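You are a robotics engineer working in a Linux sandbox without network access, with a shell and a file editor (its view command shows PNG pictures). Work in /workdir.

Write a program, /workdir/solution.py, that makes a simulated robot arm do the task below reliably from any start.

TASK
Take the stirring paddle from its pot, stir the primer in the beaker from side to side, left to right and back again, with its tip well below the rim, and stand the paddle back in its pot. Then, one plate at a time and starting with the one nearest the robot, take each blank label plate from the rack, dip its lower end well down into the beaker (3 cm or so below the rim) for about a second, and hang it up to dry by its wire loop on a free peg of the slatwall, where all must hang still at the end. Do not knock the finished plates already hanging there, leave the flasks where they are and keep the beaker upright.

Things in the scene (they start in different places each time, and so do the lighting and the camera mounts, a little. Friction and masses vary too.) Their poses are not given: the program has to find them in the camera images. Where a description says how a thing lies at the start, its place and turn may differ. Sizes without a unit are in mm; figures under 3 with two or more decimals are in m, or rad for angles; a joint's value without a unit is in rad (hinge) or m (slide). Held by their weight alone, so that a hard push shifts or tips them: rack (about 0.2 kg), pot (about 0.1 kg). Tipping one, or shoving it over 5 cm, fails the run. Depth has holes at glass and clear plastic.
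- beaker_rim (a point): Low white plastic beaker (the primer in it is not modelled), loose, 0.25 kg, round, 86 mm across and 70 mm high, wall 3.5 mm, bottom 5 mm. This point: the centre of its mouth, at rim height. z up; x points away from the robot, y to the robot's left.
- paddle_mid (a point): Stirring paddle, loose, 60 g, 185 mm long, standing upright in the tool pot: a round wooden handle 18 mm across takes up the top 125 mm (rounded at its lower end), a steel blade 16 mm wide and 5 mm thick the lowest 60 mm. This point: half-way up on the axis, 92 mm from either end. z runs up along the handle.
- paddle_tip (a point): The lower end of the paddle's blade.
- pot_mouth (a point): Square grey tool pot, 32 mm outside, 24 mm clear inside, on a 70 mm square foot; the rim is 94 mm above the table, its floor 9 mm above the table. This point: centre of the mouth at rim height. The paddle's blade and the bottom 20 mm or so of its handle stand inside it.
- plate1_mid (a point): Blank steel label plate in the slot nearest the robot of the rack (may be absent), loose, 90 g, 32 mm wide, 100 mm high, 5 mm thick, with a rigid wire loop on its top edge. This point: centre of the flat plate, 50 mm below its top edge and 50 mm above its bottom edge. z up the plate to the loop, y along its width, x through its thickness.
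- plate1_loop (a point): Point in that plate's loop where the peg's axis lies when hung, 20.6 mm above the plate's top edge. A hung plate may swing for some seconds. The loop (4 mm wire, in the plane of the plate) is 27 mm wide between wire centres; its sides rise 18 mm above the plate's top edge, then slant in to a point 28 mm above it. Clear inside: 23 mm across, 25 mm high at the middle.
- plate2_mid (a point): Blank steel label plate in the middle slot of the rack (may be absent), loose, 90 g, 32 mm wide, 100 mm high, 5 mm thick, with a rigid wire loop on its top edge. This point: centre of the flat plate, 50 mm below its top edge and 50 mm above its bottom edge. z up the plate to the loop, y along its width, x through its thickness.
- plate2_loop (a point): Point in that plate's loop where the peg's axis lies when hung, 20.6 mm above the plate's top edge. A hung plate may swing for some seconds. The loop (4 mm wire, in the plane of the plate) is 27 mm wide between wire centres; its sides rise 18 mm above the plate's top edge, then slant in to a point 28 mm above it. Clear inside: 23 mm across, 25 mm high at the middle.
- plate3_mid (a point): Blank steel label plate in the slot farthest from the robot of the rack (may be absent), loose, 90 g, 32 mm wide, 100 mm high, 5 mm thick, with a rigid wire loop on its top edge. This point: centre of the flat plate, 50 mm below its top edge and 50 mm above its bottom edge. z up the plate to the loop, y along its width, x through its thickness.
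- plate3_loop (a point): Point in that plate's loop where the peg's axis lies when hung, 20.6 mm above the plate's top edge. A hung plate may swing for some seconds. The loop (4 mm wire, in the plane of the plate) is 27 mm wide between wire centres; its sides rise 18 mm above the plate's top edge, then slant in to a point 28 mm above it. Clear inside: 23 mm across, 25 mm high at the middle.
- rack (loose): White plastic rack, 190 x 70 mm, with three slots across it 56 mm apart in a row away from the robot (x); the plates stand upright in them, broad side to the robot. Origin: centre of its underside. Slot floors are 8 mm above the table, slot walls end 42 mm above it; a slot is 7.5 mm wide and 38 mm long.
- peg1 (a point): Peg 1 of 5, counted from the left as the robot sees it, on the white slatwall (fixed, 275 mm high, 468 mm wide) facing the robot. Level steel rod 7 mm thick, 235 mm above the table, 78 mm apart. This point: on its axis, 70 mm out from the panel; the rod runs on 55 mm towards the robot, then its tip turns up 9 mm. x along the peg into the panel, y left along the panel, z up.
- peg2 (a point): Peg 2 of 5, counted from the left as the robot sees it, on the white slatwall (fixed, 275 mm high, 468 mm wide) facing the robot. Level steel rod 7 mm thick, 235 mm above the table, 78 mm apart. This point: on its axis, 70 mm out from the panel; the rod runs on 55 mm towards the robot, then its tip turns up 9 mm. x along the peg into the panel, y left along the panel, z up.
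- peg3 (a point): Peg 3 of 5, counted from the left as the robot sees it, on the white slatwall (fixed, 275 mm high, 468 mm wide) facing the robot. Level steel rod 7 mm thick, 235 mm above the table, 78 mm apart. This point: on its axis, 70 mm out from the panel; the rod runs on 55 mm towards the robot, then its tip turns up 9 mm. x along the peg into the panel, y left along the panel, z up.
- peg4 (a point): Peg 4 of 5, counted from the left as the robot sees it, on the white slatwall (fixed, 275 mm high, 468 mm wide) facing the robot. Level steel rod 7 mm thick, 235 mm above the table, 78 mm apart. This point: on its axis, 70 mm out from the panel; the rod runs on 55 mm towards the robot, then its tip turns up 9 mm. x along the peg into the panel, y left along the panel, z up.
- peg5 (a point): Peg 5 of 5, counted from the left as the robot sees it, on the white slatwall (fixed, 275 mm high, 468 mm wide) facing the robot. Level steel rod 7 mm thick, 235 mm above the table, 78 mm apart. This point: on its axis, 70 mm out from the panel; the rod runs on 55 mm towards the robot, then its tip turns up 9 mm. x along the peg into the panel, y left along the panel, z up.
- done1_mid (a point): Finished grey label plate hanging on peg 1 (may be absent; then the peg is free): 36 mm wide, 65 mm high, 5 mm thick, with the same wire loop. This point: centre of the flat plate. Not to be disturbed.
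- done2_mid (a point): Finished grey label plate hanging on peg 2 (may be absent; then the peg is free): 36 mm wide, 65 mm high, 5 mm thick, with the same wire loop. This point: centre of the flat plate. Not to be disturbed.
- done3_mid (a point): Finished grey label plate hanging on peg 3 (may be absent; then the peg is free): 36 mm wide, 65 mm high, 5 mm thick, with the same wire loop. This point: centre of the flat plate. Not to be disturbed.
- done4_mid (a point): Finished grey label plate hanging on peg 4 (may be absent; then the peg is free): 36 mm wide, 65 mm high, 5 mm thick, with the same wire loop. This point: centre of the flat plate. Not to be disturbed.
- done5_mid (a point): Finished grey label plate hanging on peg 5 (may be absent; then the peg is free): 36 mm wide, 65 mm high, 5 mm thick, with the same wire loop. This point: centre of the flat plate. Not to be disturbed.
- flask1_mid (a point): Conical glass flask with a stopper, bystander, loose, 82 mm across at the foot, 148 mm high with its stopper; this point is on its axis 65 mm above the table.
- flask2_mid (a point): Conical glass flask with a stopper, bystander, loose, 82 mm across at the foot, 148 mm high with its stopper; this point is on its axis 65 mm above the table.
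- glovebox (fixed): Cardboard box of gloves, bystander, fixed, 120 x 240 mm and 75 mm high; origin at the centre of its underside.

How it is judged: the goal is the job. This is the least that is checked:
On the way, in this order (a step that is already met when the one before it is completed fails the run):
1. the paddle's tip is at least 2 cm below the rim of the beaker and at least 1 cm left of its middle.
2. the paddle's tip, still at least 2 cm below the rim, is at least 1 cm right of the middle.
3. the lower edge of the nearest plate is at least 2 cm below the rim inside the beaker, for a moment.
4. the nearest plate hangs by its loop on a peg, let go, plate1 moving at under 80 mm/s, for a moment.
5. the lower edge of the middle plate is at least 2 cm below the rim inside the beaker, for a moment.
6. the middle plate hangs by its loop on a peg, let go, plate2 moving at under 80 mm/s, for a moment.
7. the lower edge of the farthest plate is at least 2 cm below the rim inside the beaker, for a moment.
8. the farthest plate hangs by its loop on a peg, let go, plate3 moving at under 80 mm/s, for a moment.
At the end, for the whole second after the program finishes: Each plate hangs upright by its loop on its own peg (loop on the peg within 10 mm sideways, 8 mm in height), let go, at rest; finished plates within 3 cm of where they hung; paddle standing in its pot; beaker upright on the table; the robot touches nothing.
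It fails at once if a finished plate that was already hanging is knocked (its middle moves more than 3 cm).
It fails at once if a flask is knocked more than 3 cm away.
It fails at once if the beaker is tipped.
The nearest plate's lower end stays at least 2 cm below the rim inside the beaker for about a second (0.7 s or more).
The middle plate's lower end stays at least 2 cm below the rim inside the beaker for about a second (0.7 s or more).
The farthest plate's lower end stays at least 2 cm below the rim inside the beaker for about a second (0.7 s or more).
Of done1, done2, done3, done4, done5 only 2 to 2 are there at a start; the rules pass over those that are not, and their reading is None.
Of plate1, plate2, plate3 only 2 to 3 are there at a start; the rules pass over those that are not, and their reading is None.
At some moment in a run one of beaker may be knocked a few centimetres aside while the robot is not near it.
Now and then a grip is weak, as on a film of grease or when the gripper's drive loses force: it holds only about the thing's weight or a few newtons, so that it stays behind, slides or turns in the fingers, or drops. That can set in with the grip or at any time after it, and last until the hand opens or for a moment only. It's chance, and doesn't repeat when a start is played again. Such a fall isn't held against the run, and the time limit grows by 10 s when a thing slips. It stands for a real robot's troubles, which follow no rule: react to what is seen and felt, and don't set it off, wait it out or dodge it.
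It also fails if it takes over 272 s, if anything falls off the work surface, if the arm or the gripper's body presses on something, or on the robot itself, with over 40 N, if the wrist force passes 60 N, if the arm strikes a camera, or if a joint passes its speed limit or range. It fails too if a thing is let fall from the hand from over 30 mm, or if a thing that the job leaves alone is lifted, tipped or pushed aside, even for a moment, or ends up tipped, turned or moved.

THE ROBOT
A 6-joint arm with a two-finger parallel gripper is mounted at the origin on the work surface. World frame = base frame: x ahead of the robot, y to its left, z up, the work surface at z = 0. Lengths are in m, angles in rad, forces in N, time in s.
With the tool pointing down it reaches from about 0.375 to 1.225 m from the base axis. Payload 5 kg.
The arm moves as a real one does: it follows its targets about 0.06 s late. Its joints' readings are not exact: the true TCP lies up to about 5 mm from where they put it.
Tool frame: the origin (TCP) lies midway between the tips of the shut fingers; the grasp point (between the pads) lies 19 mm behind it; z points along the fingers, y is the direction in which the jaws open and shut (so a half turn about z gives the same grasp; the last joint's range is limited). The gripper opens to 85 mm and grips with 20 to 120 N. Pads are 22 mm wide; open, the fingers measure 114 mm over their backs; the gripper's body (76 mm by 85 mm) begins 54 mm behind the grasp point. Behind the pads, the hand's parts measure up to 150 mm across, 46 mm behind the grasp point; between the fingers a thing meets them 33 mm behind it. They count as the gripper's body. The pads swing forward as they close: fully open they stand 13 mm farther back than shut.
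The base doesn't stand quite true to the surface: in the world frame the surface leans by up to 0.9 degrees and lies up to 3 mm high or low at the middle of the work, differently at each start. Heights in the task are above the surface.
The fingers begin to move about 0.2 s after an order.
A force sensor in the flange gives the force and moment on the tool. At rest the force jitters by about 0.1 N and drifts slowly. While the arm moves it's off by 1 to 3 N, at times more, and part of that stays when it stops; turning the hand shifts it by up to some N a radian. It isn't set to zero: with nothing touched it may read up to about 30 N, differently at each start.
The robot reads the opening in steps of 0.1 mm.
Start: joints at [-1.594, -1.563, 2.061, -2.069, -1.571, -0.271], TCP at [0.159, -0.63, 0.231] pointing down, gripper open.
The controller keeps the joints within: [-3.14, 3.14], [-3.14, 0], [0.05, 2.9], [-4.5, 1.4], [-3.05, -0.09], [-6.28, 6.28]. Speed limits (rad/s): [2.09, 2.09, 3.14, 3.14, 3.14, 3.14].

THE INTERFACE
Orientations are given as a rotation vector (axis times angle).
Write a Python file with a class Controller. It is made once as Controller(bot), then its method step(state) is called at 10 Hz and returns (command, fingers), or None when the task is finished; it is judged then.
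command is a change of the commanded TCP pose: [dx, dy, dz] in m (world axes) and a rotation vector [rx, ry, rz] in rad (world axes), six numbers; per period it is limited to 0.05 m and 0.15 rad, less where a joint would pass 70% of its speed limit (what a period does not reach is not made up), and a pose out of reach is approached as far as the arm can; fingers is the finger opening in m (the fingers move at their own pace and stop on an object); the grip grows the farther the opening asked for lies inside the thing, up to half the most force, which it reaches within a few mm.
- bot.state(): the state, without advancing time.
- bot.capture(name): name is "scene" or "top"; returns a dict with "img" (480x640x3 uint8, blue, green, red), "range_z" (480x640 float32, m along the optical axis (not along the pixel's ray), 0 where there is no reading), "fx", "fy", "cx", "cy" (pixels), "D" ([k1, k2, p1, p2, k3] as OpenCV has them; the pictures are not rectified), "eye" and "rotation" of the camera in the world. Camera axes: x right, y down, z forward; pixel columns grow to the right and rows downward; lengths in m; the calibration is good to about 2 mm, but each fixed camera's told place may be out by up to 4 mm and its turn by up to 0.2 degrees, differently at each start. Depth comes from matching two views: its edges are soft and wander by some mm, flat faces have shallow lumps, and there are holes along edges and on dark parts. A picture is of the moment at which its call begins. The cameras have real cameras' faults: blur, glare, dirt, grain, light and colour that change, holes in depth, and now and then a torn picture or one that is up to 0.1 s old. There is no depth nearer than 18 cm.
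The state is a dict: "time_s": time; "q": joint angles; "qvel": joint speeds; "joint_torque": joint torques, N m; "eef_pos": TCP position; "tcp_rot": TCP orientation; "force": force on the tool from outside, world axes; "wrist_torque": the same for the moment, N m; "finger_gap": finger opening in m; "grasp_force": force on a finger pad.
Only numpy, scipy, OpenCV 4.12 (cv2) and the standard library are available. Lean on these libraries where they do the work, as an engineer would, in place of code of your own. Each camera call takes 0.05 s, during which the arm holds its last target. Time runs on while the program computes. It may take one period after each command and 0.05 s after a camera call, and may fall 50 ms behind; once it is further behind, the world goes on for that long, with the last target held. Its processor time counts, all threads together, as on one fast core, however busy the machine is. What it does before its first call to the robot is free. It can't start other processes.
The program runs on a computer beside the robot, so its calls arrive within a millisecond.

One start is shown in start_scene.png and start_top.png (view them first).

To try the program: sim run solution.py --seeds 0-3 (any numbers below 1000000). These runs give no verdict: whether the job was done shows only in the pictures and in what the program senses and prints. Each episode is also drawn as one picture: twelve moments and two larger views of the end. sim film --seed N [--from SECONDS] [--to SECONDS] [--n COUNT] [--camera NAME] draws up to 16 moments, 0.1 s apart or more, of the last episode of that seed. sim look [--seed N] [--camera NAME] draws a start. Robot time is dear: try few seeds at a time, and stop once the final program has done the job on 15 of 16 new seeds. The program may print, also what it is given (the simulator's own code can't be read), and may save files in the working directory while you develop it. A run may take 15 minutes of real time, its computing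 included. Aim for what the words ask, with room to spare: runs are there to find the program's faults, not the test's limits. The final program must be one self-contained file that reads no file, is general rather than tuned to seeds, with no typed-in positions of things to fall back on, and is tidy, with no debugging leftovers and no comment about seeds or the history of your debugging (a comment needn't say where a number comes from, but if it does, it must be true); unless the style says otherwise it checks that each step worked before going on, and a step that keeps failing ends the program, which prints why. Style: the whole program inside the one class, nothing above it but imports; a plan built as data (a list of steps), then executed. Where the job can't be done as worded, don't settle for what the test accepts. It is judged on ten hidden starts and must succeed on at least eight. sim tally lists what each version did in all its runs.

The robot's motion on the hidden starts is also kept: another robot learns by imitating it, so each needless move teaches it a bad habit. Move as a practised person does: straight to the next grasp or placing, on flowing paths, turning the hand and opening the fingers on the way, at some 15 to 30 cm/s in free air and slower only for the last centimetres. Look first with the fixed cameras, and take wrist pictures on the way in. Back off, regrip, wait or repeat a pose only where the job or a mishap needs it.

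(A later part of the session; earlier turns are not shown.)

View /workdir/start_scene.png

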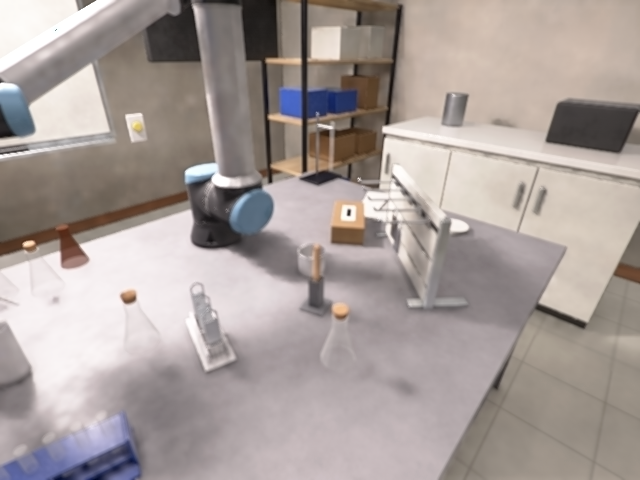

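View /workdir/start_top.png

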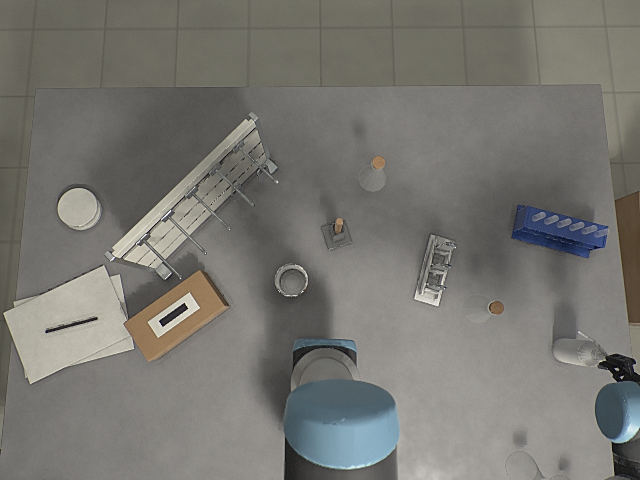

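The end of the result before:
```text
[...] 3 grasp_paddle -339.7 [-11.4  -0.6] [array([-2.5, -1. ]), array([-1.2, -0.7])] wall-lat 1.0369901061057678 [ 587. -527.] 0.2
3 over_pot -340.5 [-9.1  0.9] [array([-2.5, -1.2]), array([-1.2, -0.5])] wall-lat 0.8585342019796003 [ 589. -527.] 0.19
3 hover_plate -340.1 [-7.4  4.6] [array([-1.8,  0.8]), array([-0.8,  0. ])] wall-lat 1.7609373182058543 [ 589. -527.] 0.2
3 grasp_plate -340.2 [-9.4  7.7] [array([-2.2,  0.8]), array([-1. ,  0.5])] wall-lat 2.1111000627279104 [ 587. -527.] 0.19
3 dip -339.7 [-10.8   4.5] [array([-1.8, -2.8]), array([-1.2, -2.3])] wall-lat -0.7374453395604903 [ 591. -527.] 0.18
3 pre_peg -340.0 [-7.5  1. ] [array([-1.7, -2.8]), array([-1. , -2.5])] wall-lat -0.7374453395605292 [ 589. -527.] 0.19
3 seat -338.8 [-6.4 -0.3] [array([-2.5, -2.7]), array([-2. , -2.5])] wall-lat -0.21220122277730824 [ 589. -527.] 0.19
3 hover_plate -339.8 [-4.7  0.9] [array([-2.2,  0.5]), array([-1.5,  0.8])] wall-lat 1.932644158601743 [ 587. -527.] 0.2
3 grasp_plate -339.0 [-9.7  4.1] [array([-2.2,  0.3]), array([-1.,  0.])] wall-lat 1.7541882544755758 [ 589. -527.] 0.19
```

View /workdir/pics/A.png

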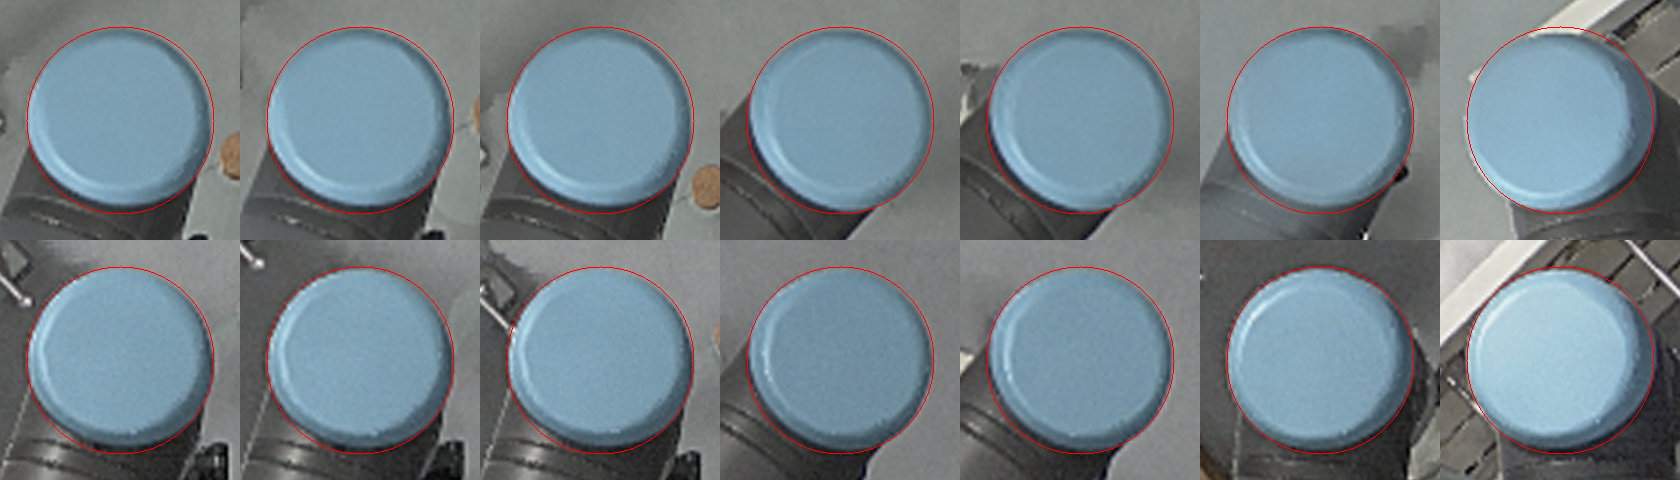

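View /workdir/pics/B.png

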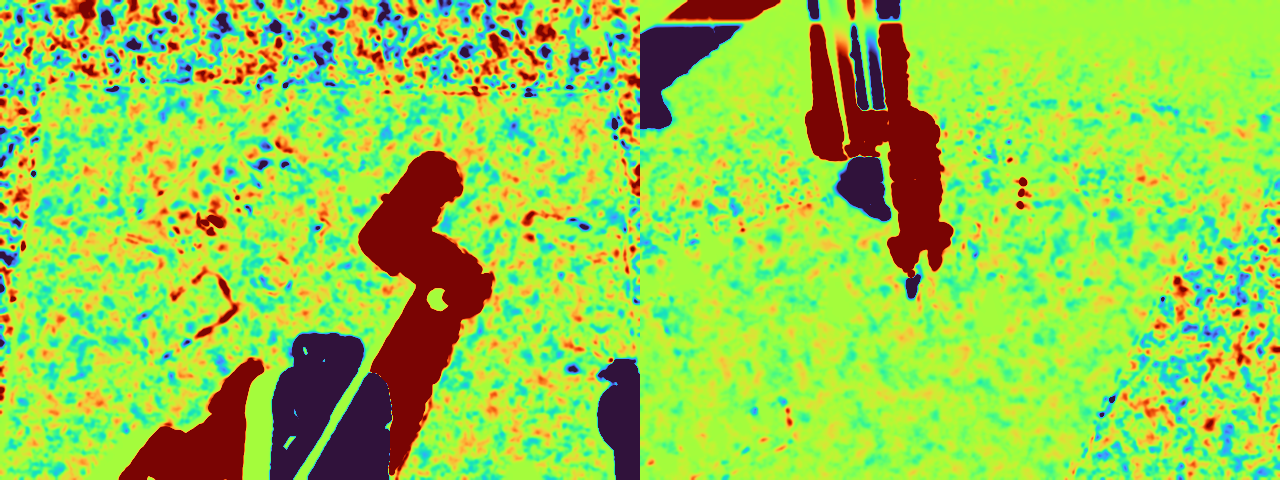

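```bash
cd /workdir; cat > dev/logger.py <<'E'


import pickle as _pk, os as _os
_Base = Controller
class Controller(_Base):
    def __init__(self, bot):
        self._log=[]; self._snaps=[]; self._n=0; self._key=None; self._pend=[]
        outer=self
        class B:
            def state(s): return bot.state()
            def capture(s,n):
                st=bot.state(); c=bot.capture(n)
                if outer._key is None:
                    outer._key='/workdir/data/t%d'%(c['eye'][2]*1e8); _os.makedirs(outer._key,exist_ok=True); print('KEY',outer._key[15:])
                    outer._f=open(outer._key+'/log','wb',buffering=0)
                with open(outer._key+'/c%d'%outer._n,'wb') as f: _pk.dump((n,st,c),f)
                outer._n+=1
                return c
        super().__init__(B())
    def snap(self,tag,n=1):
        self.note(tag)
        for name in('top','scene'):
            for _ in range(n): self.bot.capture(name)
    def note(self,tag,*a):
        self._f.write(_pk.dumps(('note',tag,self._n,self.state['time_s'],a)))
    def step(self,state):
        r=super().step(state)
        self._f.write(_pk.dumps(('tick',state,self.pose.copy(),self.opening)))
        return r
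E
cat > dev/go.sh <<'E'
#!/bin/bash
cd /workdir; cat $1 dev/logger.py $3 > dev/_run.py; sim run dev/_run.py --seeds $2 > out.txt; grep -v -e KEY -e 'printed:' -e ' drawn' out.txt | sed 's/(forces smoothed.*limit)//'; grep drawn out.txt | tail -1
python3 - <<'P'
import re,os,shutil
t=open('/workdir/out.txt').read()
for blk in re.split(r'(?m)^(?=seed \d+:)',t):
    m=re.match(r'seed (\d+):.*?KEY (\d+)',blk,re.S)
    if m and os.path.exists(f'/workdir/data/t{m[2]}'):
        d=f'/workdir/data/{os.environ.get("TAG","r")}{m[1]}'; shutil.rmtree(d,ignore_errors=True); os.rename(f'/workdir/data/t{m[2]}',d)
P
E
cat > dev/rec.py <<'E'
import pickle,numpy as np
def read(d):
    f=open(f'/workdir/data/{d}/log','rb'); L=[];N=[]
    while True:
        try: r=pickle.load(f)
        except EOFError: return L,N
        (L if r[0]=='tick' else N).append(r[1:])
class Bot:
    def __init__(s,d): s.d=d; s.i=0
    def get(s,i): return pickle.load(open(f'/workdir/data/{s.d}/c{i}','rb'))
    def capture(s,n):
        while True:
            k=s.get(s.i); s.i+=1
            if k[0]==n: return k[2]
    def state(s): return s.get(s.i)[1]
E
sed -i "s#^d=pickle.load.*#from rec import read; L=read(sys.argv[1])[0]#" dev/plot.py
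rm data/r?.pkl
cat > dev/x_drop.py <<'E'


_L = Controller
class Controller(_L):
    def run(self):
        F, S, f = self.FAST, self.SLOW, self.frame
        up = lambda p, h: f(0, 0, h) @ p
        at = lambda p, z: f(0, 0, z - p[2, 3]) @ p
        rng=np.random.default_rng(int(self._key[-5:]))
        park=f(.27,-.43,.33,-.6)@self.DOWN
        jobs=[(self.rack @ f(x, 0, 0.086) @ self.DOWN,.022,.078) for x in self.racked[:2]]+[(self.pot @ f(0, 0, 0.152) @ self.DOWN,.008,.143)]
        k=int(rng.integers(3))
        known=[self.beaker[:2,3],self.pot[:2,3],self.rack[:2,3],*self.flasks]
        for i,(g,close,length) in enumerate(jobs):
            self.opening=.055
            yield from self.move([(at(self.pose, 0.32), F, 0.1), (at(g, 0.3), F, 0.05), (g, 0.15, 0)])
            self.opening=close; yield from self.wait(7); self.snap('cap')
            if i==k: p=self.beaker[:2,3]; z=.012
            else:
                c=np.c_[rng.uniform(.42,.58,200),rng.uniform(-.25,.2,200)]
                d=np.min([np.linalg.norm(c-q,axis=1) for q in known],0); p=c[np.argmax(np.minimum(d,.13))]; known.append(p); z=.007
            tilt=np.eye(4); tilt[:3,:3]=Rotation.from_rotvec([0,rng.choice([-.15,.15]),0]).as_matrix()
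            b=f(*p,z,rng.uniform(-.9,.9))@tilt@f(0,0,length)@self.DOWN
            yield from self.move([(at(g, 0.36), F, 0.03), (at(b, 0.36), F, 0.04), (b, 0.15, 0)])
            self.opening=.07; yield from self.wait(10)
            yield from self.move([(at(b, 0.33), F, 0.05), (park, F, 0)])
            yield from self.wait(2); self.note('fallen','plate' if i<2 else 'paddle',p); self.snap('view',8)
E
TAG=d dev/go.sh dev/p2.py 4-5 dev/x_drop.py
```

```text
seed 4: stopped at 8.95 s: the force at the wrist passed 60 N (8.95 s)
  peaks : {'wrist_N': 70.58, 'joint_speed': 0.29}
    [-0.056, 0] {np.float64(0.156): np.float64(-0.059999999999999956), np.float64(-0.078): np.float64(-0.04499999999999994)} [array([ 0.7189251 , -0.15156312], dtype=float32), array([ 0.31375283, -0.32784978], dtype=float32)]
seed 5: ran (40.6 s)
  peaks : {'wrist_N': 3.42, 'joint_speed': 0.34}
    [0, 0.056] {np.float64(0.078): np.float64(-0.08499999999999998), np.float64(-0.078): np.float64(-0.06499999999999996)} [array([ 0.30620372, -0.4458389 ], dtype=float32), array([ 0.7299135 , -0.18557921], dtype=float32)]
2 run
seed 5 drawn, picture: /workdir/pics/film_22_5.png
```

```bash
cd /workdir; cat > dev/t5.py <<'E'
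import sys; sys.path.insert(0,'dev')
from p2 import *; import rec
rows=[]
for d in sys.argv[1:]:
    L,N=rec.read(d); b=rec.Bot(d); c=Controller(b); b.i=0; ref=[c.look('top',4),c.look('scene',4)]
    for tag,i,t,a in N:
        if tag!='fallen': continue
        b.i=i; V=[c.look('top',8),c.look('scene',8)]; row=[]
        for v,r in zip(V,ref):
            u,vv,_=c.project(v,np.r_[a[1],.02]); s=np.s_[int(vv)-55:int(vv)+55,int(u)-55:int(u)+55]
            dz=(c.cloud(v)[...,2]-c.cloud(r)[...,2])[s]; h=cv2.applyColorMap(np.clip(np.nan_to_num(dz)/.02*255+64,0,255).astype('u1'),cv2.COLORMAP_TURBO); h[np.isnan(dz)]=0
            row+=[cv2.resize(np.clip(x,0,255).astype('u1'),None,fx=4,fy=4,interpolation=cv2.INTER_CUBIC) for x in(v['img'][s],h)]
        rows.append(np.hstack(row))
cv2.imwrite('pics/A.png',np.vstack(rows))
E
python3 dev/t5.py d5; python3 dev/plot.py d4 2>&1 >/dev/null; cp pics/A.png pics/B.png; python3 dev/t5.py d5; python3 - <<'E'
import sys; sys.path.insert(0,'/workdir/dev'); import rec
L,N=rec.read('d4')
for s,p,o in L[35:]: print(round(s['time_s'],2),s['finger_gap'],round(s['grasp_force'],1),p[:3,3].round(3),s['force'].round(1))
E
```

View /workdir/pics/A.png

```text
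[0, 0.056] {np.float64(0.078): np.float64(-0.08499999999999998), np.float64(-0.078): np.float64(-0.06499999999999996)} [array([ 0.30620372, -0.4458389 ], dtype=float32), array([ 0.7299135 , -0.18557921], dtype=float32)]
[0, 0.056] {np.float64(0.078): np.float64(-0.08499999999999998), np.float64(-0.078): np.float64(-0.06499999999999996)} [array([ 0.30620372, -0.4458389 ], dtype=float32), array([ 0.7299135 , -0.18557921], dtype=float32)]
3.9 0.055062 0.0 [ 0.482 -0.25   0.129] [-8.8 -2.1 -4.5]
4.0 0.055062 0.0 [ 0.482 -0.25   0.114] [-8.6 -3.5 -3.7]
4.1 0.055062 0.0 [ 0.482 -0.25   0.1  ] [-7.9 -2.6 -4. ]
4.2 0.055062 0.0 [ 0.482 -0.25   0.089] [-7.2 -3.  -3.4]
4.3 0.055062 0.0 [ 0.482 -0.25   0.086] [-7.4 -3.  -4.8]
4.4 0.055062 0.0 [ 0.482 -0.25   0.086] [-8.4 -2.  -3.4]
4.5 0.055062 0.0 [ 0.482 -0.25   0.086] [-7.9 -2.  -3.5]
4.6 0.055062 0.0 [ 0.482 -0.25   0.086] [-8.1 -1.9 -3.2]
4.7 0.041814 0.0 [ 0.482 -0.25   0.086] [-7.9 -2.2 -3.2]
4.8 0.030222 59.0 [ 0.482 -0.25   0.086] [-8.3 -2.2  0.4]
4.9 0.030222 59.1 [ 0.482 -0.25   0.086] [-8.1 -2.2  0.8]
5.0 0.030222 59.1 [ 0.482 -0.25   0.086] [-8.2 -2.1  0.9]
5.1 0.030222 59.1 [ 0.482 -0.25   0.089] [-8.2 -2.   0.8]
5.3 0.030222 59.3 [ 0.482 -0.25   0.1  ] [-7.9 -2.  -4.6]
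5.4 0.030222 59.3 [ 0.482 -0.25   0.117] [-8.1 -1.8 -5.5]
5.5 0.030222 59.3 [ 0.482 -0.25   0.141] [-8.  -2.5 -5.6]
5.6 0.030222 59.3 [ 0.482 -0.25   0.168] [-7.5 -1.6 -5.6]
5.7 0.030222 59.3 [ 0.482 -0.25   0.196] [-7.1 -3.1 -3.9]
5.8 0.030222 59.3 [ 0.482 -0.25   0.224] [-7.2 -2.6 -3.7]
5.9 0.030222 59.3 [ 0.482 -0.25   0.251] [-8.8 -2.9 -5.1]
6.0 0.030222 59.3 [ 0.482 -0.25   0.279] [-8.2 -3.5 -5.4]
6.1 0.030222 59.3 [ 0.482 -0.25   0.307] [-8.2 -1.9 -4.9]
6.2 0.030222 59.3 [ 0.482 -0.25   0.331] [-7.4 -1.1 -4.6]
6.3 0.030222 59.3 [ 0.482 -0.246  0.348] [-9.  -2.9 -4.4]
6.4 0.030222 59.3 [ 0.484 -0.237  0.357] [-7.3 -3.1 -4.3]
6.5 0.030222 59.3 [ 0.487 -0.22   0.36 ] [-8.3 -2.6 -4.4]
6.6 0.030222 59.3 [ 0.492 -0.197  0.36 ] [-7.9 -2.8 -4.3]
6.7 0.030222 59.3 [ 0.497 -0.172  0.36 ] [-7.9 -3.9 -5. ]
6.8 0.030222 59.3 [ 0.502 -0.146  0.36 ] [-9.1 -1.5 -5.6]
6.9 0.030222 59.3 [ 0.507 -0.121  0.36 ] [-7.4 -1.9 -4. ]
7.0 0.030222 59.3 [ 0.512 -0.095  0.36 ] [-7.8 -3.1 -3.9]
7.1 0.030222 59.3 [ 0.517 -0.069  0.36 ] [-9.3 -2.9 -5. ]
7.2 0.030222 59.3 [ 0.522 -0.044  0.36 ] [-9.4 -3.1 -4.8]
7.3 0.030222 59.3 [ 0.527 -0.018  0.36 ] [-7.5 -3.2 -3.6]
7.4 0.030222 59.3 [0.532 0.007 0.36 ] [-9.4 -3.  -4.5]
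7.5 0.030222 59.3 [0.537 0.033 0.36 ] [-10.1  -3.1  -3.7]
7.6 0.030222 59.3 [0.542 0.058 0.36 ] [-8.9 -2.1 -3. ]
7.7 0.030222 59.3 [0.547 0.084 0.36 ] [-8.1 -2.1 -3.9]
7.8 0.030222 59.3 [0.552 0.109 0.36 ] [-8.2 -3.2 -5.1]
7.9 0.030222 59.3 [0.556 0.13  0.358] [-9.  -1.1 -4. ]
8.0 0.030222 59.3 [0.559 0.144 0.35 ] [-10.3  -0.4  -4.2]
8.1 0.030222 59.3 [0.56  0.152 0.336] [-10.2  -3.   -4.6]
8.2 0.030222 59.3 [0.561 0.154 0.32 ] [-9.5 -2.5 -4. ]
8.3 0.030222 59.3 [0.561 0.154 0.305] [-9.8 -0.5 -3. ]
8.4 0.030222 59.3 [0.561 0.154 0.29 ] [-11.   -1.4  -4.6]
8.5 0.030222 59.3 [0.561 0.154 0.276] [-11.6  -1.9  -4.2]
8.6 0.030222 59.5 [0.561 0.154 0.261] [-8.5 -5.1 -2. ]
8.7 0.030222 60.1 [0.561 0.154 0.246] [ -3.9 -10.    6.2]
8.8 0.030222 61.3 [0.561 0.154 0.231] [  3.5 -18.4  20.7]
8.9 0.030222 62.7 [0.561 0.154 0.216] [ 10.7 -27.2  37.6]
```

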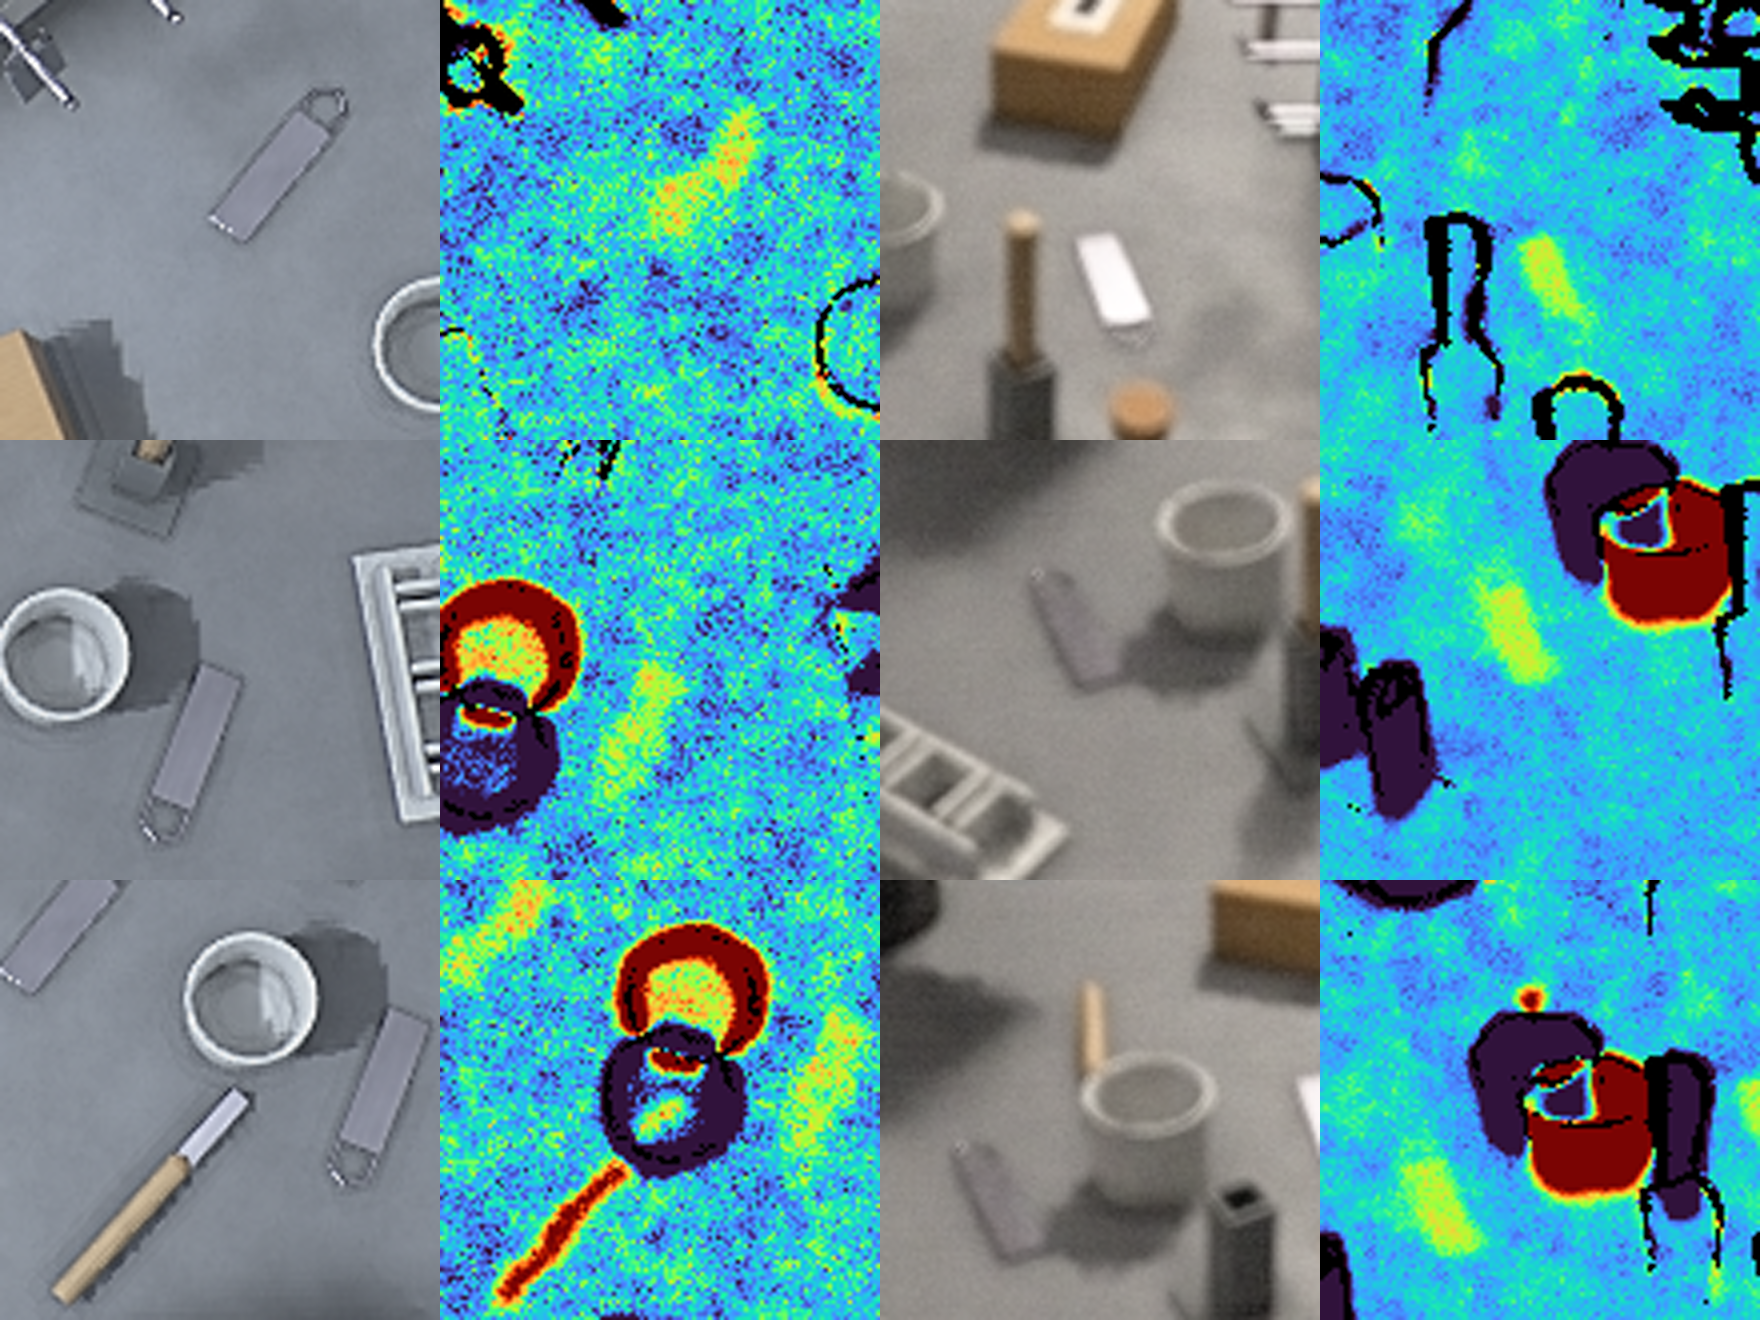

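```bash
cd /workdir; cat > dev/t6.py <<'E'
import sys,pickle,time; sys.path.insert(0,'dev')
from p2 import *
np.set_printoptions(precision=2,suppress=True,linewidth=200)
class Bot:
    def __init__(s,d): s.d=d; s.i=0
    def capture(s,n): s.i+=1; return s.d['caps'][s.i-1][2]
    def state(s): return s.d['caps'][s.i][1]
def wrist(T):
    z=T[:3,2]; w=T[:3,3]-.289*z; q=np.arctan2(w[1],w[0])-np.arcsin(.174/np.hypot(*w[:2])); n=np.array([-np.sin(q),np.cos(q),0]); u=np.cross(z,n);u/=np.linalg.norm(u)
    F=np.eye(4); F[:3,:3]=np.c_[u,np.cross(-z,u),-z]; F[:3,3]=w; return F
obs=[]
for k,seed in enumerate((0,2,3)):
    d=pickle.load(open(f'data/q{seed}.pkl','rb')); b=Bot(d); c=Controller(b)
    for tag,i in d['snaps']:
        if i+1>=len(d['caps']): break
        b.i=i; c.state=b.state(); F=wrist(c.tcp())
        for j,n in enumerate(('top','scene')):
            v=c.look(n); B,G,R=cv2.split(v['img']); bl=(B-R)
            u,vv,_=c.project(v,c.apply(F,[0,0,.042])); x0,y0=max(int(u)-50,0),max(int(vv)-50,0)
            cr=cv2.resize(bl[y0:y0+100,x0:x0+100],None,fx=4,fy=4,interpolation=cv2.INTER_LINEAR)
            mid=np.median(bl[int(vv)-6:int(vv)+6,int(u)-6:int(u)+6]); bg=np.percentile(cr,30)
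            cs,_=cv2.findContours((cr>bg+.4*(mid-bg)).astype('u1'),cv2.RETR_EXTERNAL,cv2.CHAIN_APPROX_NONE)
            cs=[q for q in cs if cv2.pointPolygonTest(q,((u-x0)*4,(vv-y0)*4),False)>0]
            if not cs or cv2.contourArea(cs[0])<.96*cv2.contourArea(cv2.convexHull(cs[0])): continue
            P=(cs[0][:,0]+.5)/4-.5+(x0,y0)
            L=c.apply(np.linalg.inv(F),c.cloud(v)); m=(np.hypot(L[...,0],L[...,1])<.028)&(abs(L[...,2]-.05)<.02)
            obs.append((k,j,tag,c,v,F,P,np.median(L[m][:,2]) if j==0 else 0))
A=np.linspace(0,2*np.pi,48,endpoint=False); D=np.c_[np.cos(A),np.sin(A)]
def model(p): return np.vstack([np.c_[r*D[:,0]+x,r*D[:,1],h+s*(r*D[:,0])] for r,x,h,s in((p[0],p[1],p[2],p[3]),(p[4],0,p[5],p[6]),(p[4],0,p[7],p[3]))])
def res(p,show=False):
    out=[];M=model(p)
    for k,j,tag,c,v,F,P,h in obs:
        o=p[8+(k*2+j)*3:][:3]
        u,vv,z=c.project(v,c.apply(F,M)+o); r=(P@D.T).max(0)-(np.c_[u,vv]@D.T).max(0); out.append(r)
        if j==0: out.append([(h-o[2]-p[-1])*2000])
        if show: print(k,j,tag,round(r.std(),2),np.linalg.lstsq(D,r,rcond=None)[0]*z.mean()/c.lens[v['name']][0][0,0]*1000)
    return np.concatenate(out+[p[8:-1]*300])
r=optimize.least_squares(res,np.r_[.04,0,.052,-.09,.046,.03,-.3,.044,np.zeros(18),.053],x_scale=np.r_[.01,.01,.01,.3,.01,.01,.3,.01,np.full(19,.01)],loss='soft_l1')
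res(r.x,True); print(r.x[:8]*1000,r.x[-1],r.x[8:-1].reshape(-1,3)*1000)
E
python3 dev/t6.py
```

```text
[-0.056, 0.056] {np.float64(0.0): np.float64(-0.04499999999999994), np.float64(-0.078): np.float64(-0.05499999999999995)} [array([ 0.71, -0.15], dtype=float32), array([ 0.36, -0.3 ], dtype=float32)]
[-0.056, 0.056] {np.float64(0.078): np.float64(-0.07499999999999997), np.float64(0.0): np.float64(-0.06499999999999996)} [array([ 0.78, -0.26], dtype=float32), array([ 0.42, -0.39], dtype=float32)]
[0, 0.056] {np.float64(0.156): np.float64(-0.08499999999999998), np.float64(-0.156): np.float64(-0.07999999999999997)} [array([ 0.38, -0.31], dtype=float32), array([ 0.69, -0.1 ], dtype=float32)]
0 0 hover_paddle 0.26 [ 0.24 -0.4 ]
0 0 grasp_paddle 0.18 [ 0.01 -0.11]
0 0 over_pot 0.36 [ 0.44 -0.5 ]
0 0 hover_plate 0.19 [-0.01  0.19]
0 1 hover_plate 0.75 [-0.09  0.18]
0 0 grasp_plate 0.33 [-0.36  0.58]
0 1 grasp_plate 0.82 [ 0.53 -1.16]
0 0 dip 0.32 [-0.46  0.5 ]
0 0 pre_peg 0.4 [-0.12 -0.47]
0 0 seat 0.4 [ 0.3  -0.55]
0 0 hover_plate 0.32 [-0.04  0.66]
0 0 grasp_plate 0.37 [-0.36  0.84]
0 1 grasp_plate 0.71 [-0.12  0.85]
1 0 hover_paddle 0.32 [ 0.29 -0.16]
1 0 grasp_paddle 0.23 [-0.03 -0.19]
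1 1 grasp_paddle 0.38 [0.33 0.01]
1 0 over_pot 0.37 [ 0.4  -0.26]
1 0 hover_plate 0.29 [ 0.15 -0.17]
1 1 hover_plate 0.54 [-0.39 -0.24]
1 0 grasp_plate 0.28 [-0.14 -0.08]
1 1 grasp_plate 0.66 [ 0.3  -0.78]
1 0 dip 0.41 [-0.06  0.7 ]
1 1 dip 0.51 [-0.66 -1.38]
1 0 pre_peg 0.3 [-0.12 -0.  ]
1 1 pre_peg 1.33 [-4.01 -0.47]
1 0 seat 0.3 [-0.22  0.11]
1 1 seat 0.97 [1.69 1.34]
1 0 hover_plate 0.25 [-0.15  0.01]
1 1 hover_plate 0.57 [-0.08  0.5 ]
1 0 grasp_plate 0.23 [-0.29  0.02]
1 1 grasp_plate 0.66 [0.1  0.42]
2 0 hover_paddle 0.36 [-0.29 -0.47]
2 0 grasp_paddle 0.29 [-0.34 -0.07]
2 1 grasp_paddle 0.65 [-0.61  0.75]
2 0 over_pot 0.45 [-0.33 -0.71]
2 1 over_pot 0.58 [-0.78  1.02]
2 0 hover_plate 0.32 [ 0.38 -0.42]
2 1 hover_plate 0.45 [ 0.12 -0.24]
2 0 grasp_plate 0.28 [0.17 0.08]
2 1 grasp_plate 0.59 [ 0.01 -0.29]
2 0 dip 0.31 [-0.18  0.66]
2 1 dip 0.79 [-2.13  0.88]
2 0 pre_peg 0.31 [-0.07  0.4 ]
2 1 pre_peg 1.33 [-3.09  1.29]
2 0 seat 1.43 [0.86 2.95]
2 1 seat 0.72 [-0.88  1.8 ]
2 0 hover_plate 0.32 [ 0.33 -0.45]
2 1 hover_plate 0.54 [ 0.59 -0.62]
2 0 grasp_plate 0.25 [ 0.29 -0.18]
2 1 grasp_plate 0.83 [ 1.03 -0.91]
[  41.49   -1.46   52.31 -121.89   46.37   24.72 -382.46   36.8 ] 0.052818109230883245 [[ 4.04  1.48  2.35]
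 [-1.14 -2.5   2.79]
 [ 4.82  0.6  -0.53]
 [-5.61  5.17 -1.2 ]
 [ 1.   -0.85 -1.9 ]
 [-0.97  1.97 -0.87]]
```

```bash
cd /workdir; cat > solution.py <<'E'
from collections import deque
from itertools import product
from types import SimpleNamespace

import cv2
import numpy as np
from scipy import ndimage, optimize
from scipy.interpolate import BSpline
from scipy.spatial.transform import Rotation, Slerp


class Controller:
    """Stirs the primer with the paddle, then dips each blank plate and hangs it on the slatwall.

    Poses are 4x4 matrices in a frame that lies on the table as the top camera sees it. The origin
    of a plate or of the paddle is the middle of its lower end, with z up its length and y across it.
    The job is a list of steps (see make_plan); each step is a generator that yields once a period.
    """

    PERIOD = 0.1
    ATTEMPTS = 6
    AREA = (0.22, 1.0, -0.58, 0.62)     # part of the table that is searched: x from, to, y from, to
    CELL = 0.002                        # cell size of maps of that area
    UP = np.array([0.0, 0.0, 1.0])
    DOWN = np.diag([1.0, -1.0, -1.0, 1.0])

    FAST, NEAR, SLOW, TOUCH = 0.28, 0.14, 0.035, 0.015      # speeds
    ACCELERATION = 0.8
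    TURN_ARM = 0.28                     # length of path that one radian of turning counts as
    MARGIN = 0.02                       # room sought around the hand and what it holds
    BUMP = 9.0                          # unexpected force that stops a move
    FIRM = 48.0                         # least pad force of a sound grip

    BEAKER_RIM, BEAKER_FLOOR = 0.07, 0.005
    POT_RIM, POT_FLOOR = 0.094, 0.009
    SLOTS, SLOT_RIM, SLOT_FLOOR = (-0.056, 0.0, 0.056), 0.042, 0.008
    PEGS, PEG_HEIGHT, PEG_TIP = (0.156, 0.078, 0.0, -0.078, -0.156), 0.235, -0.135
    PLATE_TOP, PLATE_LOOP = 0.1, 0.1206
    DIP_DEPTH, STIR_DEPTH, STIR_STROKE = 0.034, 0.042, 0.02

    class Mishap(Exception):
        """A step did not go as planned."""

    def __init__(self, bot):
        self.bot = bot
        self.state = bot.state()
        self.rays, self.lenses, self.mounts = {}, {}, {}
        self.table = np.eye(4)          # table frame in the world
        self.offset = np.zeros(3)       # where the hand is seen, less where the joints put it
        self.applied = np.zeros(3)      # the part of that offset which the commands already allow for
        self.calibrated = False
        self.forces = deque(maxlen=8)
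        self.pose = self.tcp()          # commanded pose
        self.opening = self.state["finger_gap"]
        self.way_out = None             # pose to withdraw to in a straight line before going elsewhere
        self.held = None
        self.peg_shift = np.zeros(3)
        self.script = self.run()

    def step(self, state):
        self.state = state
        self.forces.append(Rotation.from_rotvec(state["tcp_rot"]).inv().apply(state["force"]))
        if next(self.script, "finished") == "finished":
            return None
        self.applied += np.clip(self.offset - self.applied, -0.0015, 0.0015)
        target = self.table @ self.shifted(self.pose, -self.applied)
        turn = Rotation.from_matrix(target[:3, :3] @ self.sent[:3, :3].T).as_rotvec()
        command = np.r_[target[:3, 3] - self.sent[:3, 3], turn]
        self.sent = target
        return command, self.opening

    # ------------------------------------------------------------------ the plan

    def make_plan(self):
        plan = [(self.take, self.paddle), (self.stir, self.paddle), (self.stand, self.paddle)]
        for plate in self.plates:
            plan += [(self.take, plate), (self.dip, plate), (self.hang, plate)]
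        return plan + [(self.finish, self.plates[-1])]

    def run(self):
        if not (yield from self.attempt(self.survey, None)):
            return
        for action, thing in self.make_plan():
            if not (yield from self.attempt(action, thing)):
                return
        print("job done")

    def attempt(self, action, thing):
        title = action.__name__ + (f" {thing.name}" if thing else "")
        for number in range(self.ATTEMPTS):
            try:
                if number and thing:
                    yield from self.recover(thing)
                yield from action(thing)
                return True
            except self.Mishap as mishap:
                print(f"{self.state['time_s']:.1f} s, {title}: {mishap}")
        print(f"stopping: '{title}' failed {self.ATTEMPTS} times")
        return False

    # ------------------------------------------------------------------ the steps

    def survey(self, _):
        """Find everything with the fixed cameras while the arm is still out of their way."""
        self.sent = self.table @ self.pose
        yield
        self.mounts = {}
        views = top, scene = [self.look("top", 5), self.look("scene", 5)]
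        self.level(views)
        self.pose = self.tcp()
        self.way_out = self.raised(self.pose, 0.02)
        self.wall = self.find_wall(top)
        self.rack = self.find_rack(views)
        self.pot = self.find_pot(views)
        self.beaker = self.fit_edges(top, self.shade(top), self.circle(0.043, self.BEAKER_RIM),
                                     self.find_beaker(views), (0.008, 0.008, 0))
        self.align_scene(scene)
        self.before = views
        self.flasks = [place for place in (np.median(blob, 0)[:2] for blob in self.find_wood(views, 0.13, 0.155))
                       if np.linalg.norm(place - self.pot[:2, 3]) > 0.045]
        self.boxes = [cv2.minAreaRect(blob[:, :2]) for blob in self.find_wood([top], 0.06, 0.09) if len(blob) > 800]
        self.hanging = {y: x for y in self.PEGS for x in [self.find_hanging(views, y)] if x is not None}
        self.paddle = self.new_thing("paddle", "paddle", 0.018, self.raised(self.pot, self.POT_FLOOR))
        plates = [self.new_thing(f"plate {number}", "plate", 0.032, self.rack @ self.frame(x, 0, self.SLOT_FLOOR))
                  for number, x in enumerate(self.SLOTS, 1)]
        self.plates = [plate for plate in plates if self.is_at(views, plate, plate.pose) > 0]
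        if not 0 < len(self.plates) <= len(self.PEGS) - len(self.hanging):
            raise self.Mishap(f"{len(self.plates)} blank plates and {len(self.hanging)} taken pegs in sight")

    @staticmethod
    def new_thing(name, kind, width, pose):
        """pose: where it rests (None in the air or when lost); grip: its pose in the hand; unsure: grip in doubt."""
        return SimpleNamespace(name=name, kind=kind, width=width, pose=pose, grip=None, unsure=False,
                               fallen=False, peg=None)

    def take(self, thing):
        if self.held is thing:
            return
        gap = thing.width + (0.03 if thing.fallen else 0.024)
        grasp, on_table = self.choose_grasp(thing, gap)
        hover = grasp @ self.frame(0, 0, -0.06)
        end = self.raised(grasp, 0.004) if on_table else grasp
        looked = False
        for leg, left in self.travel(grasp[:3, 2], [([hover, end], 0.07 if thing.fallen else self.NEAR)], thing, gap):
            if leg == "route":
                self.opening = gap
            if leg == "in" and not looked:
                looked = True
                self.calibrate(self.look("top"))
            if left == 1 and not on_table:
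                self.opening = thing.width - 0.008
            yield
        if on_table:
            yield from self.probe(0.014)
            swing = self.pad_retreat(gap) - self.pad_retreat(thing.width)
            yield from self.move(self.raised(self.pose @ self.frame(0, 0, -swing), 0.0005), self.SLOW)
        yield from self.close_on(thing)
        thing.grip = np.linalg.inv(self.pose) @ thing.pose
        thing.unsure = thing.fallen
        self.way_out = self.lift_out(thing)

    def stir(self, paddle):
        yield from self.take(paddle)
        left = yield from self.enter_beaker(paddle, self.STIR_DEPTH, self.STIR_STROKE)
        right = self.shifted(left, (0, -2 * self.STIR_STROKE, 0))
        for _ in self.follow([("stir", [self.pose, right], 0.12), ("stir", [right, left], 0.12)]):
            yield
        if self.grip_is_weak():
            yield from self.renew_grip(paddle)

    def stand(self, paddle):
        if self.held is None and self.in_pot(paddle):
            return
        yield from self.take(paddle)
        height = 0.045 if paddle.unsure else 0.018
        place = self.choose_upright(paddle, self.pot, (self.POT_FLOOR, self.POT_RIM + height), [self.pose])

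        def tip_at(z):
            return self.raised(place, z) @ np.linalg.inv(paddle.grip)

        def way_in(start):
            heights = start, self.POT_RIM + 0.005, self.POT_RIM - 0.005, 0.04, self.POT_FLOOR + 0.003
            speeds = (self.SLOW, 0.02, 0.07, 0.025) if paddle.unsure else (0.1, self.SLOW, self.NEAR, 0.07)
            return [([tip_at(a), tip_at(b)], speed) for a, b, speed in zip(heights, heights[1:], speeds)]

        try:
            for leg, _ in self.travel(-self.UP, way_in(self.POT_RIM + height)[:1 if paddle.unsure else 4]
                                      if not paddle.unsure else [([tip_at(self.POT_RIM + height), tip_at(self.POT_RIM + 0.03)], 0.1)]):
                if leg == "in" and paddle.unsure and height < 0.03:
                    break
                yield
            if paddle.unsure:
                yield from self.sight_paddle()
                self.way_out = tip_at(self.POT_RIM + 0.02)
                yield from self.move(self.way_out, 0.07)
                for _ in self.follow([("in", *leg) for leg in way_in(self.POT_RIM + 0.02)]):
                    yield
            if not (yield from self.probe(0.015)) and not self.grip_is_weak():
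                raise self.Mishap("the pot's floor was not felt")
        except self.Mishap:
            paddle.unsure = True
            raise
        yield from self.let_go(self.raised(self.pot, self.POT_FLOOR))
        if self.is_at([self.look("scene")], paddle, paddle.pose, 0.006) < -0.3:
            paddle.pose = None
            raise self.Mishap("the paddle does not stand in the pot")

    def dip(self, plate):
        yield from self.take(plate)
        yield from self.enter_beaker(plate, self.DIP_DEPTH)
        yield from self.wait(3)
        self.calibrate(self.look("top"))
        yield from self.wait(4)

    def hang(self, plate):
        if self.held is None and plate.peg in self.hanging:
            return
        yield from self.take(plate)
        if plate.unsure:
            yield from self.enter_beaker(plate, self.DIP_DEPTH)
        plate.peg, depth, way = self.choose_peg(plate)
        try:
            for leg, _ in self.travel(self.wall[:3, 0], [(way[:3], 0.045), (way[2:], 0.09)]):
                if plate.unsure and leg != "in":
                    raise self.Mishap("the plate may have shifted in the fingers")
                yield
            if not (yield from self.probe(0.014, 2.0)) and not self.grip_is_weak():
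                raise self.Mishap("the peg was not felt in the loop")
        except self.Mishap as mishap:
            plate.unsure = True
            push = getattr(mishap, "force", np.zeros(3)) @ self.wall[:3, :3]
            if np.hypot(*push[1:]) > 2:
                self.peg_shift[1:] += 0.003 * push[1:] / np.hypot(*push[1:])
            raise
        yield from self.let_go(self.wall @ self.frame(depth, plate.peg, self.PEG_HEIGHT - self.PLATE_LOOP))
        if self.is_at([self.look("scene")], plate, plate.pose, 0.006) < -0.5:
            plate.pose = None
            raise self.Mishap("the plate does not hang on the peg")
        self.hanging[plate.peg] = depth

    def finish(self, _):
        """Withdraw, and give the last plate time to stop swinging."""
        clear = self.shifted(self.way_out, 0.02 * self.UP - 0.06 * self.wall[:3, 0])
        for _ in self.follow([("out", [self.pose, self.way_out, clear], self.NEAR)]):
            yield
        yield from self.wait(30)

    # ------------------------------------------------------------------ parts of steps

    def enter_beaker(self, thing, depth, left=0.0):
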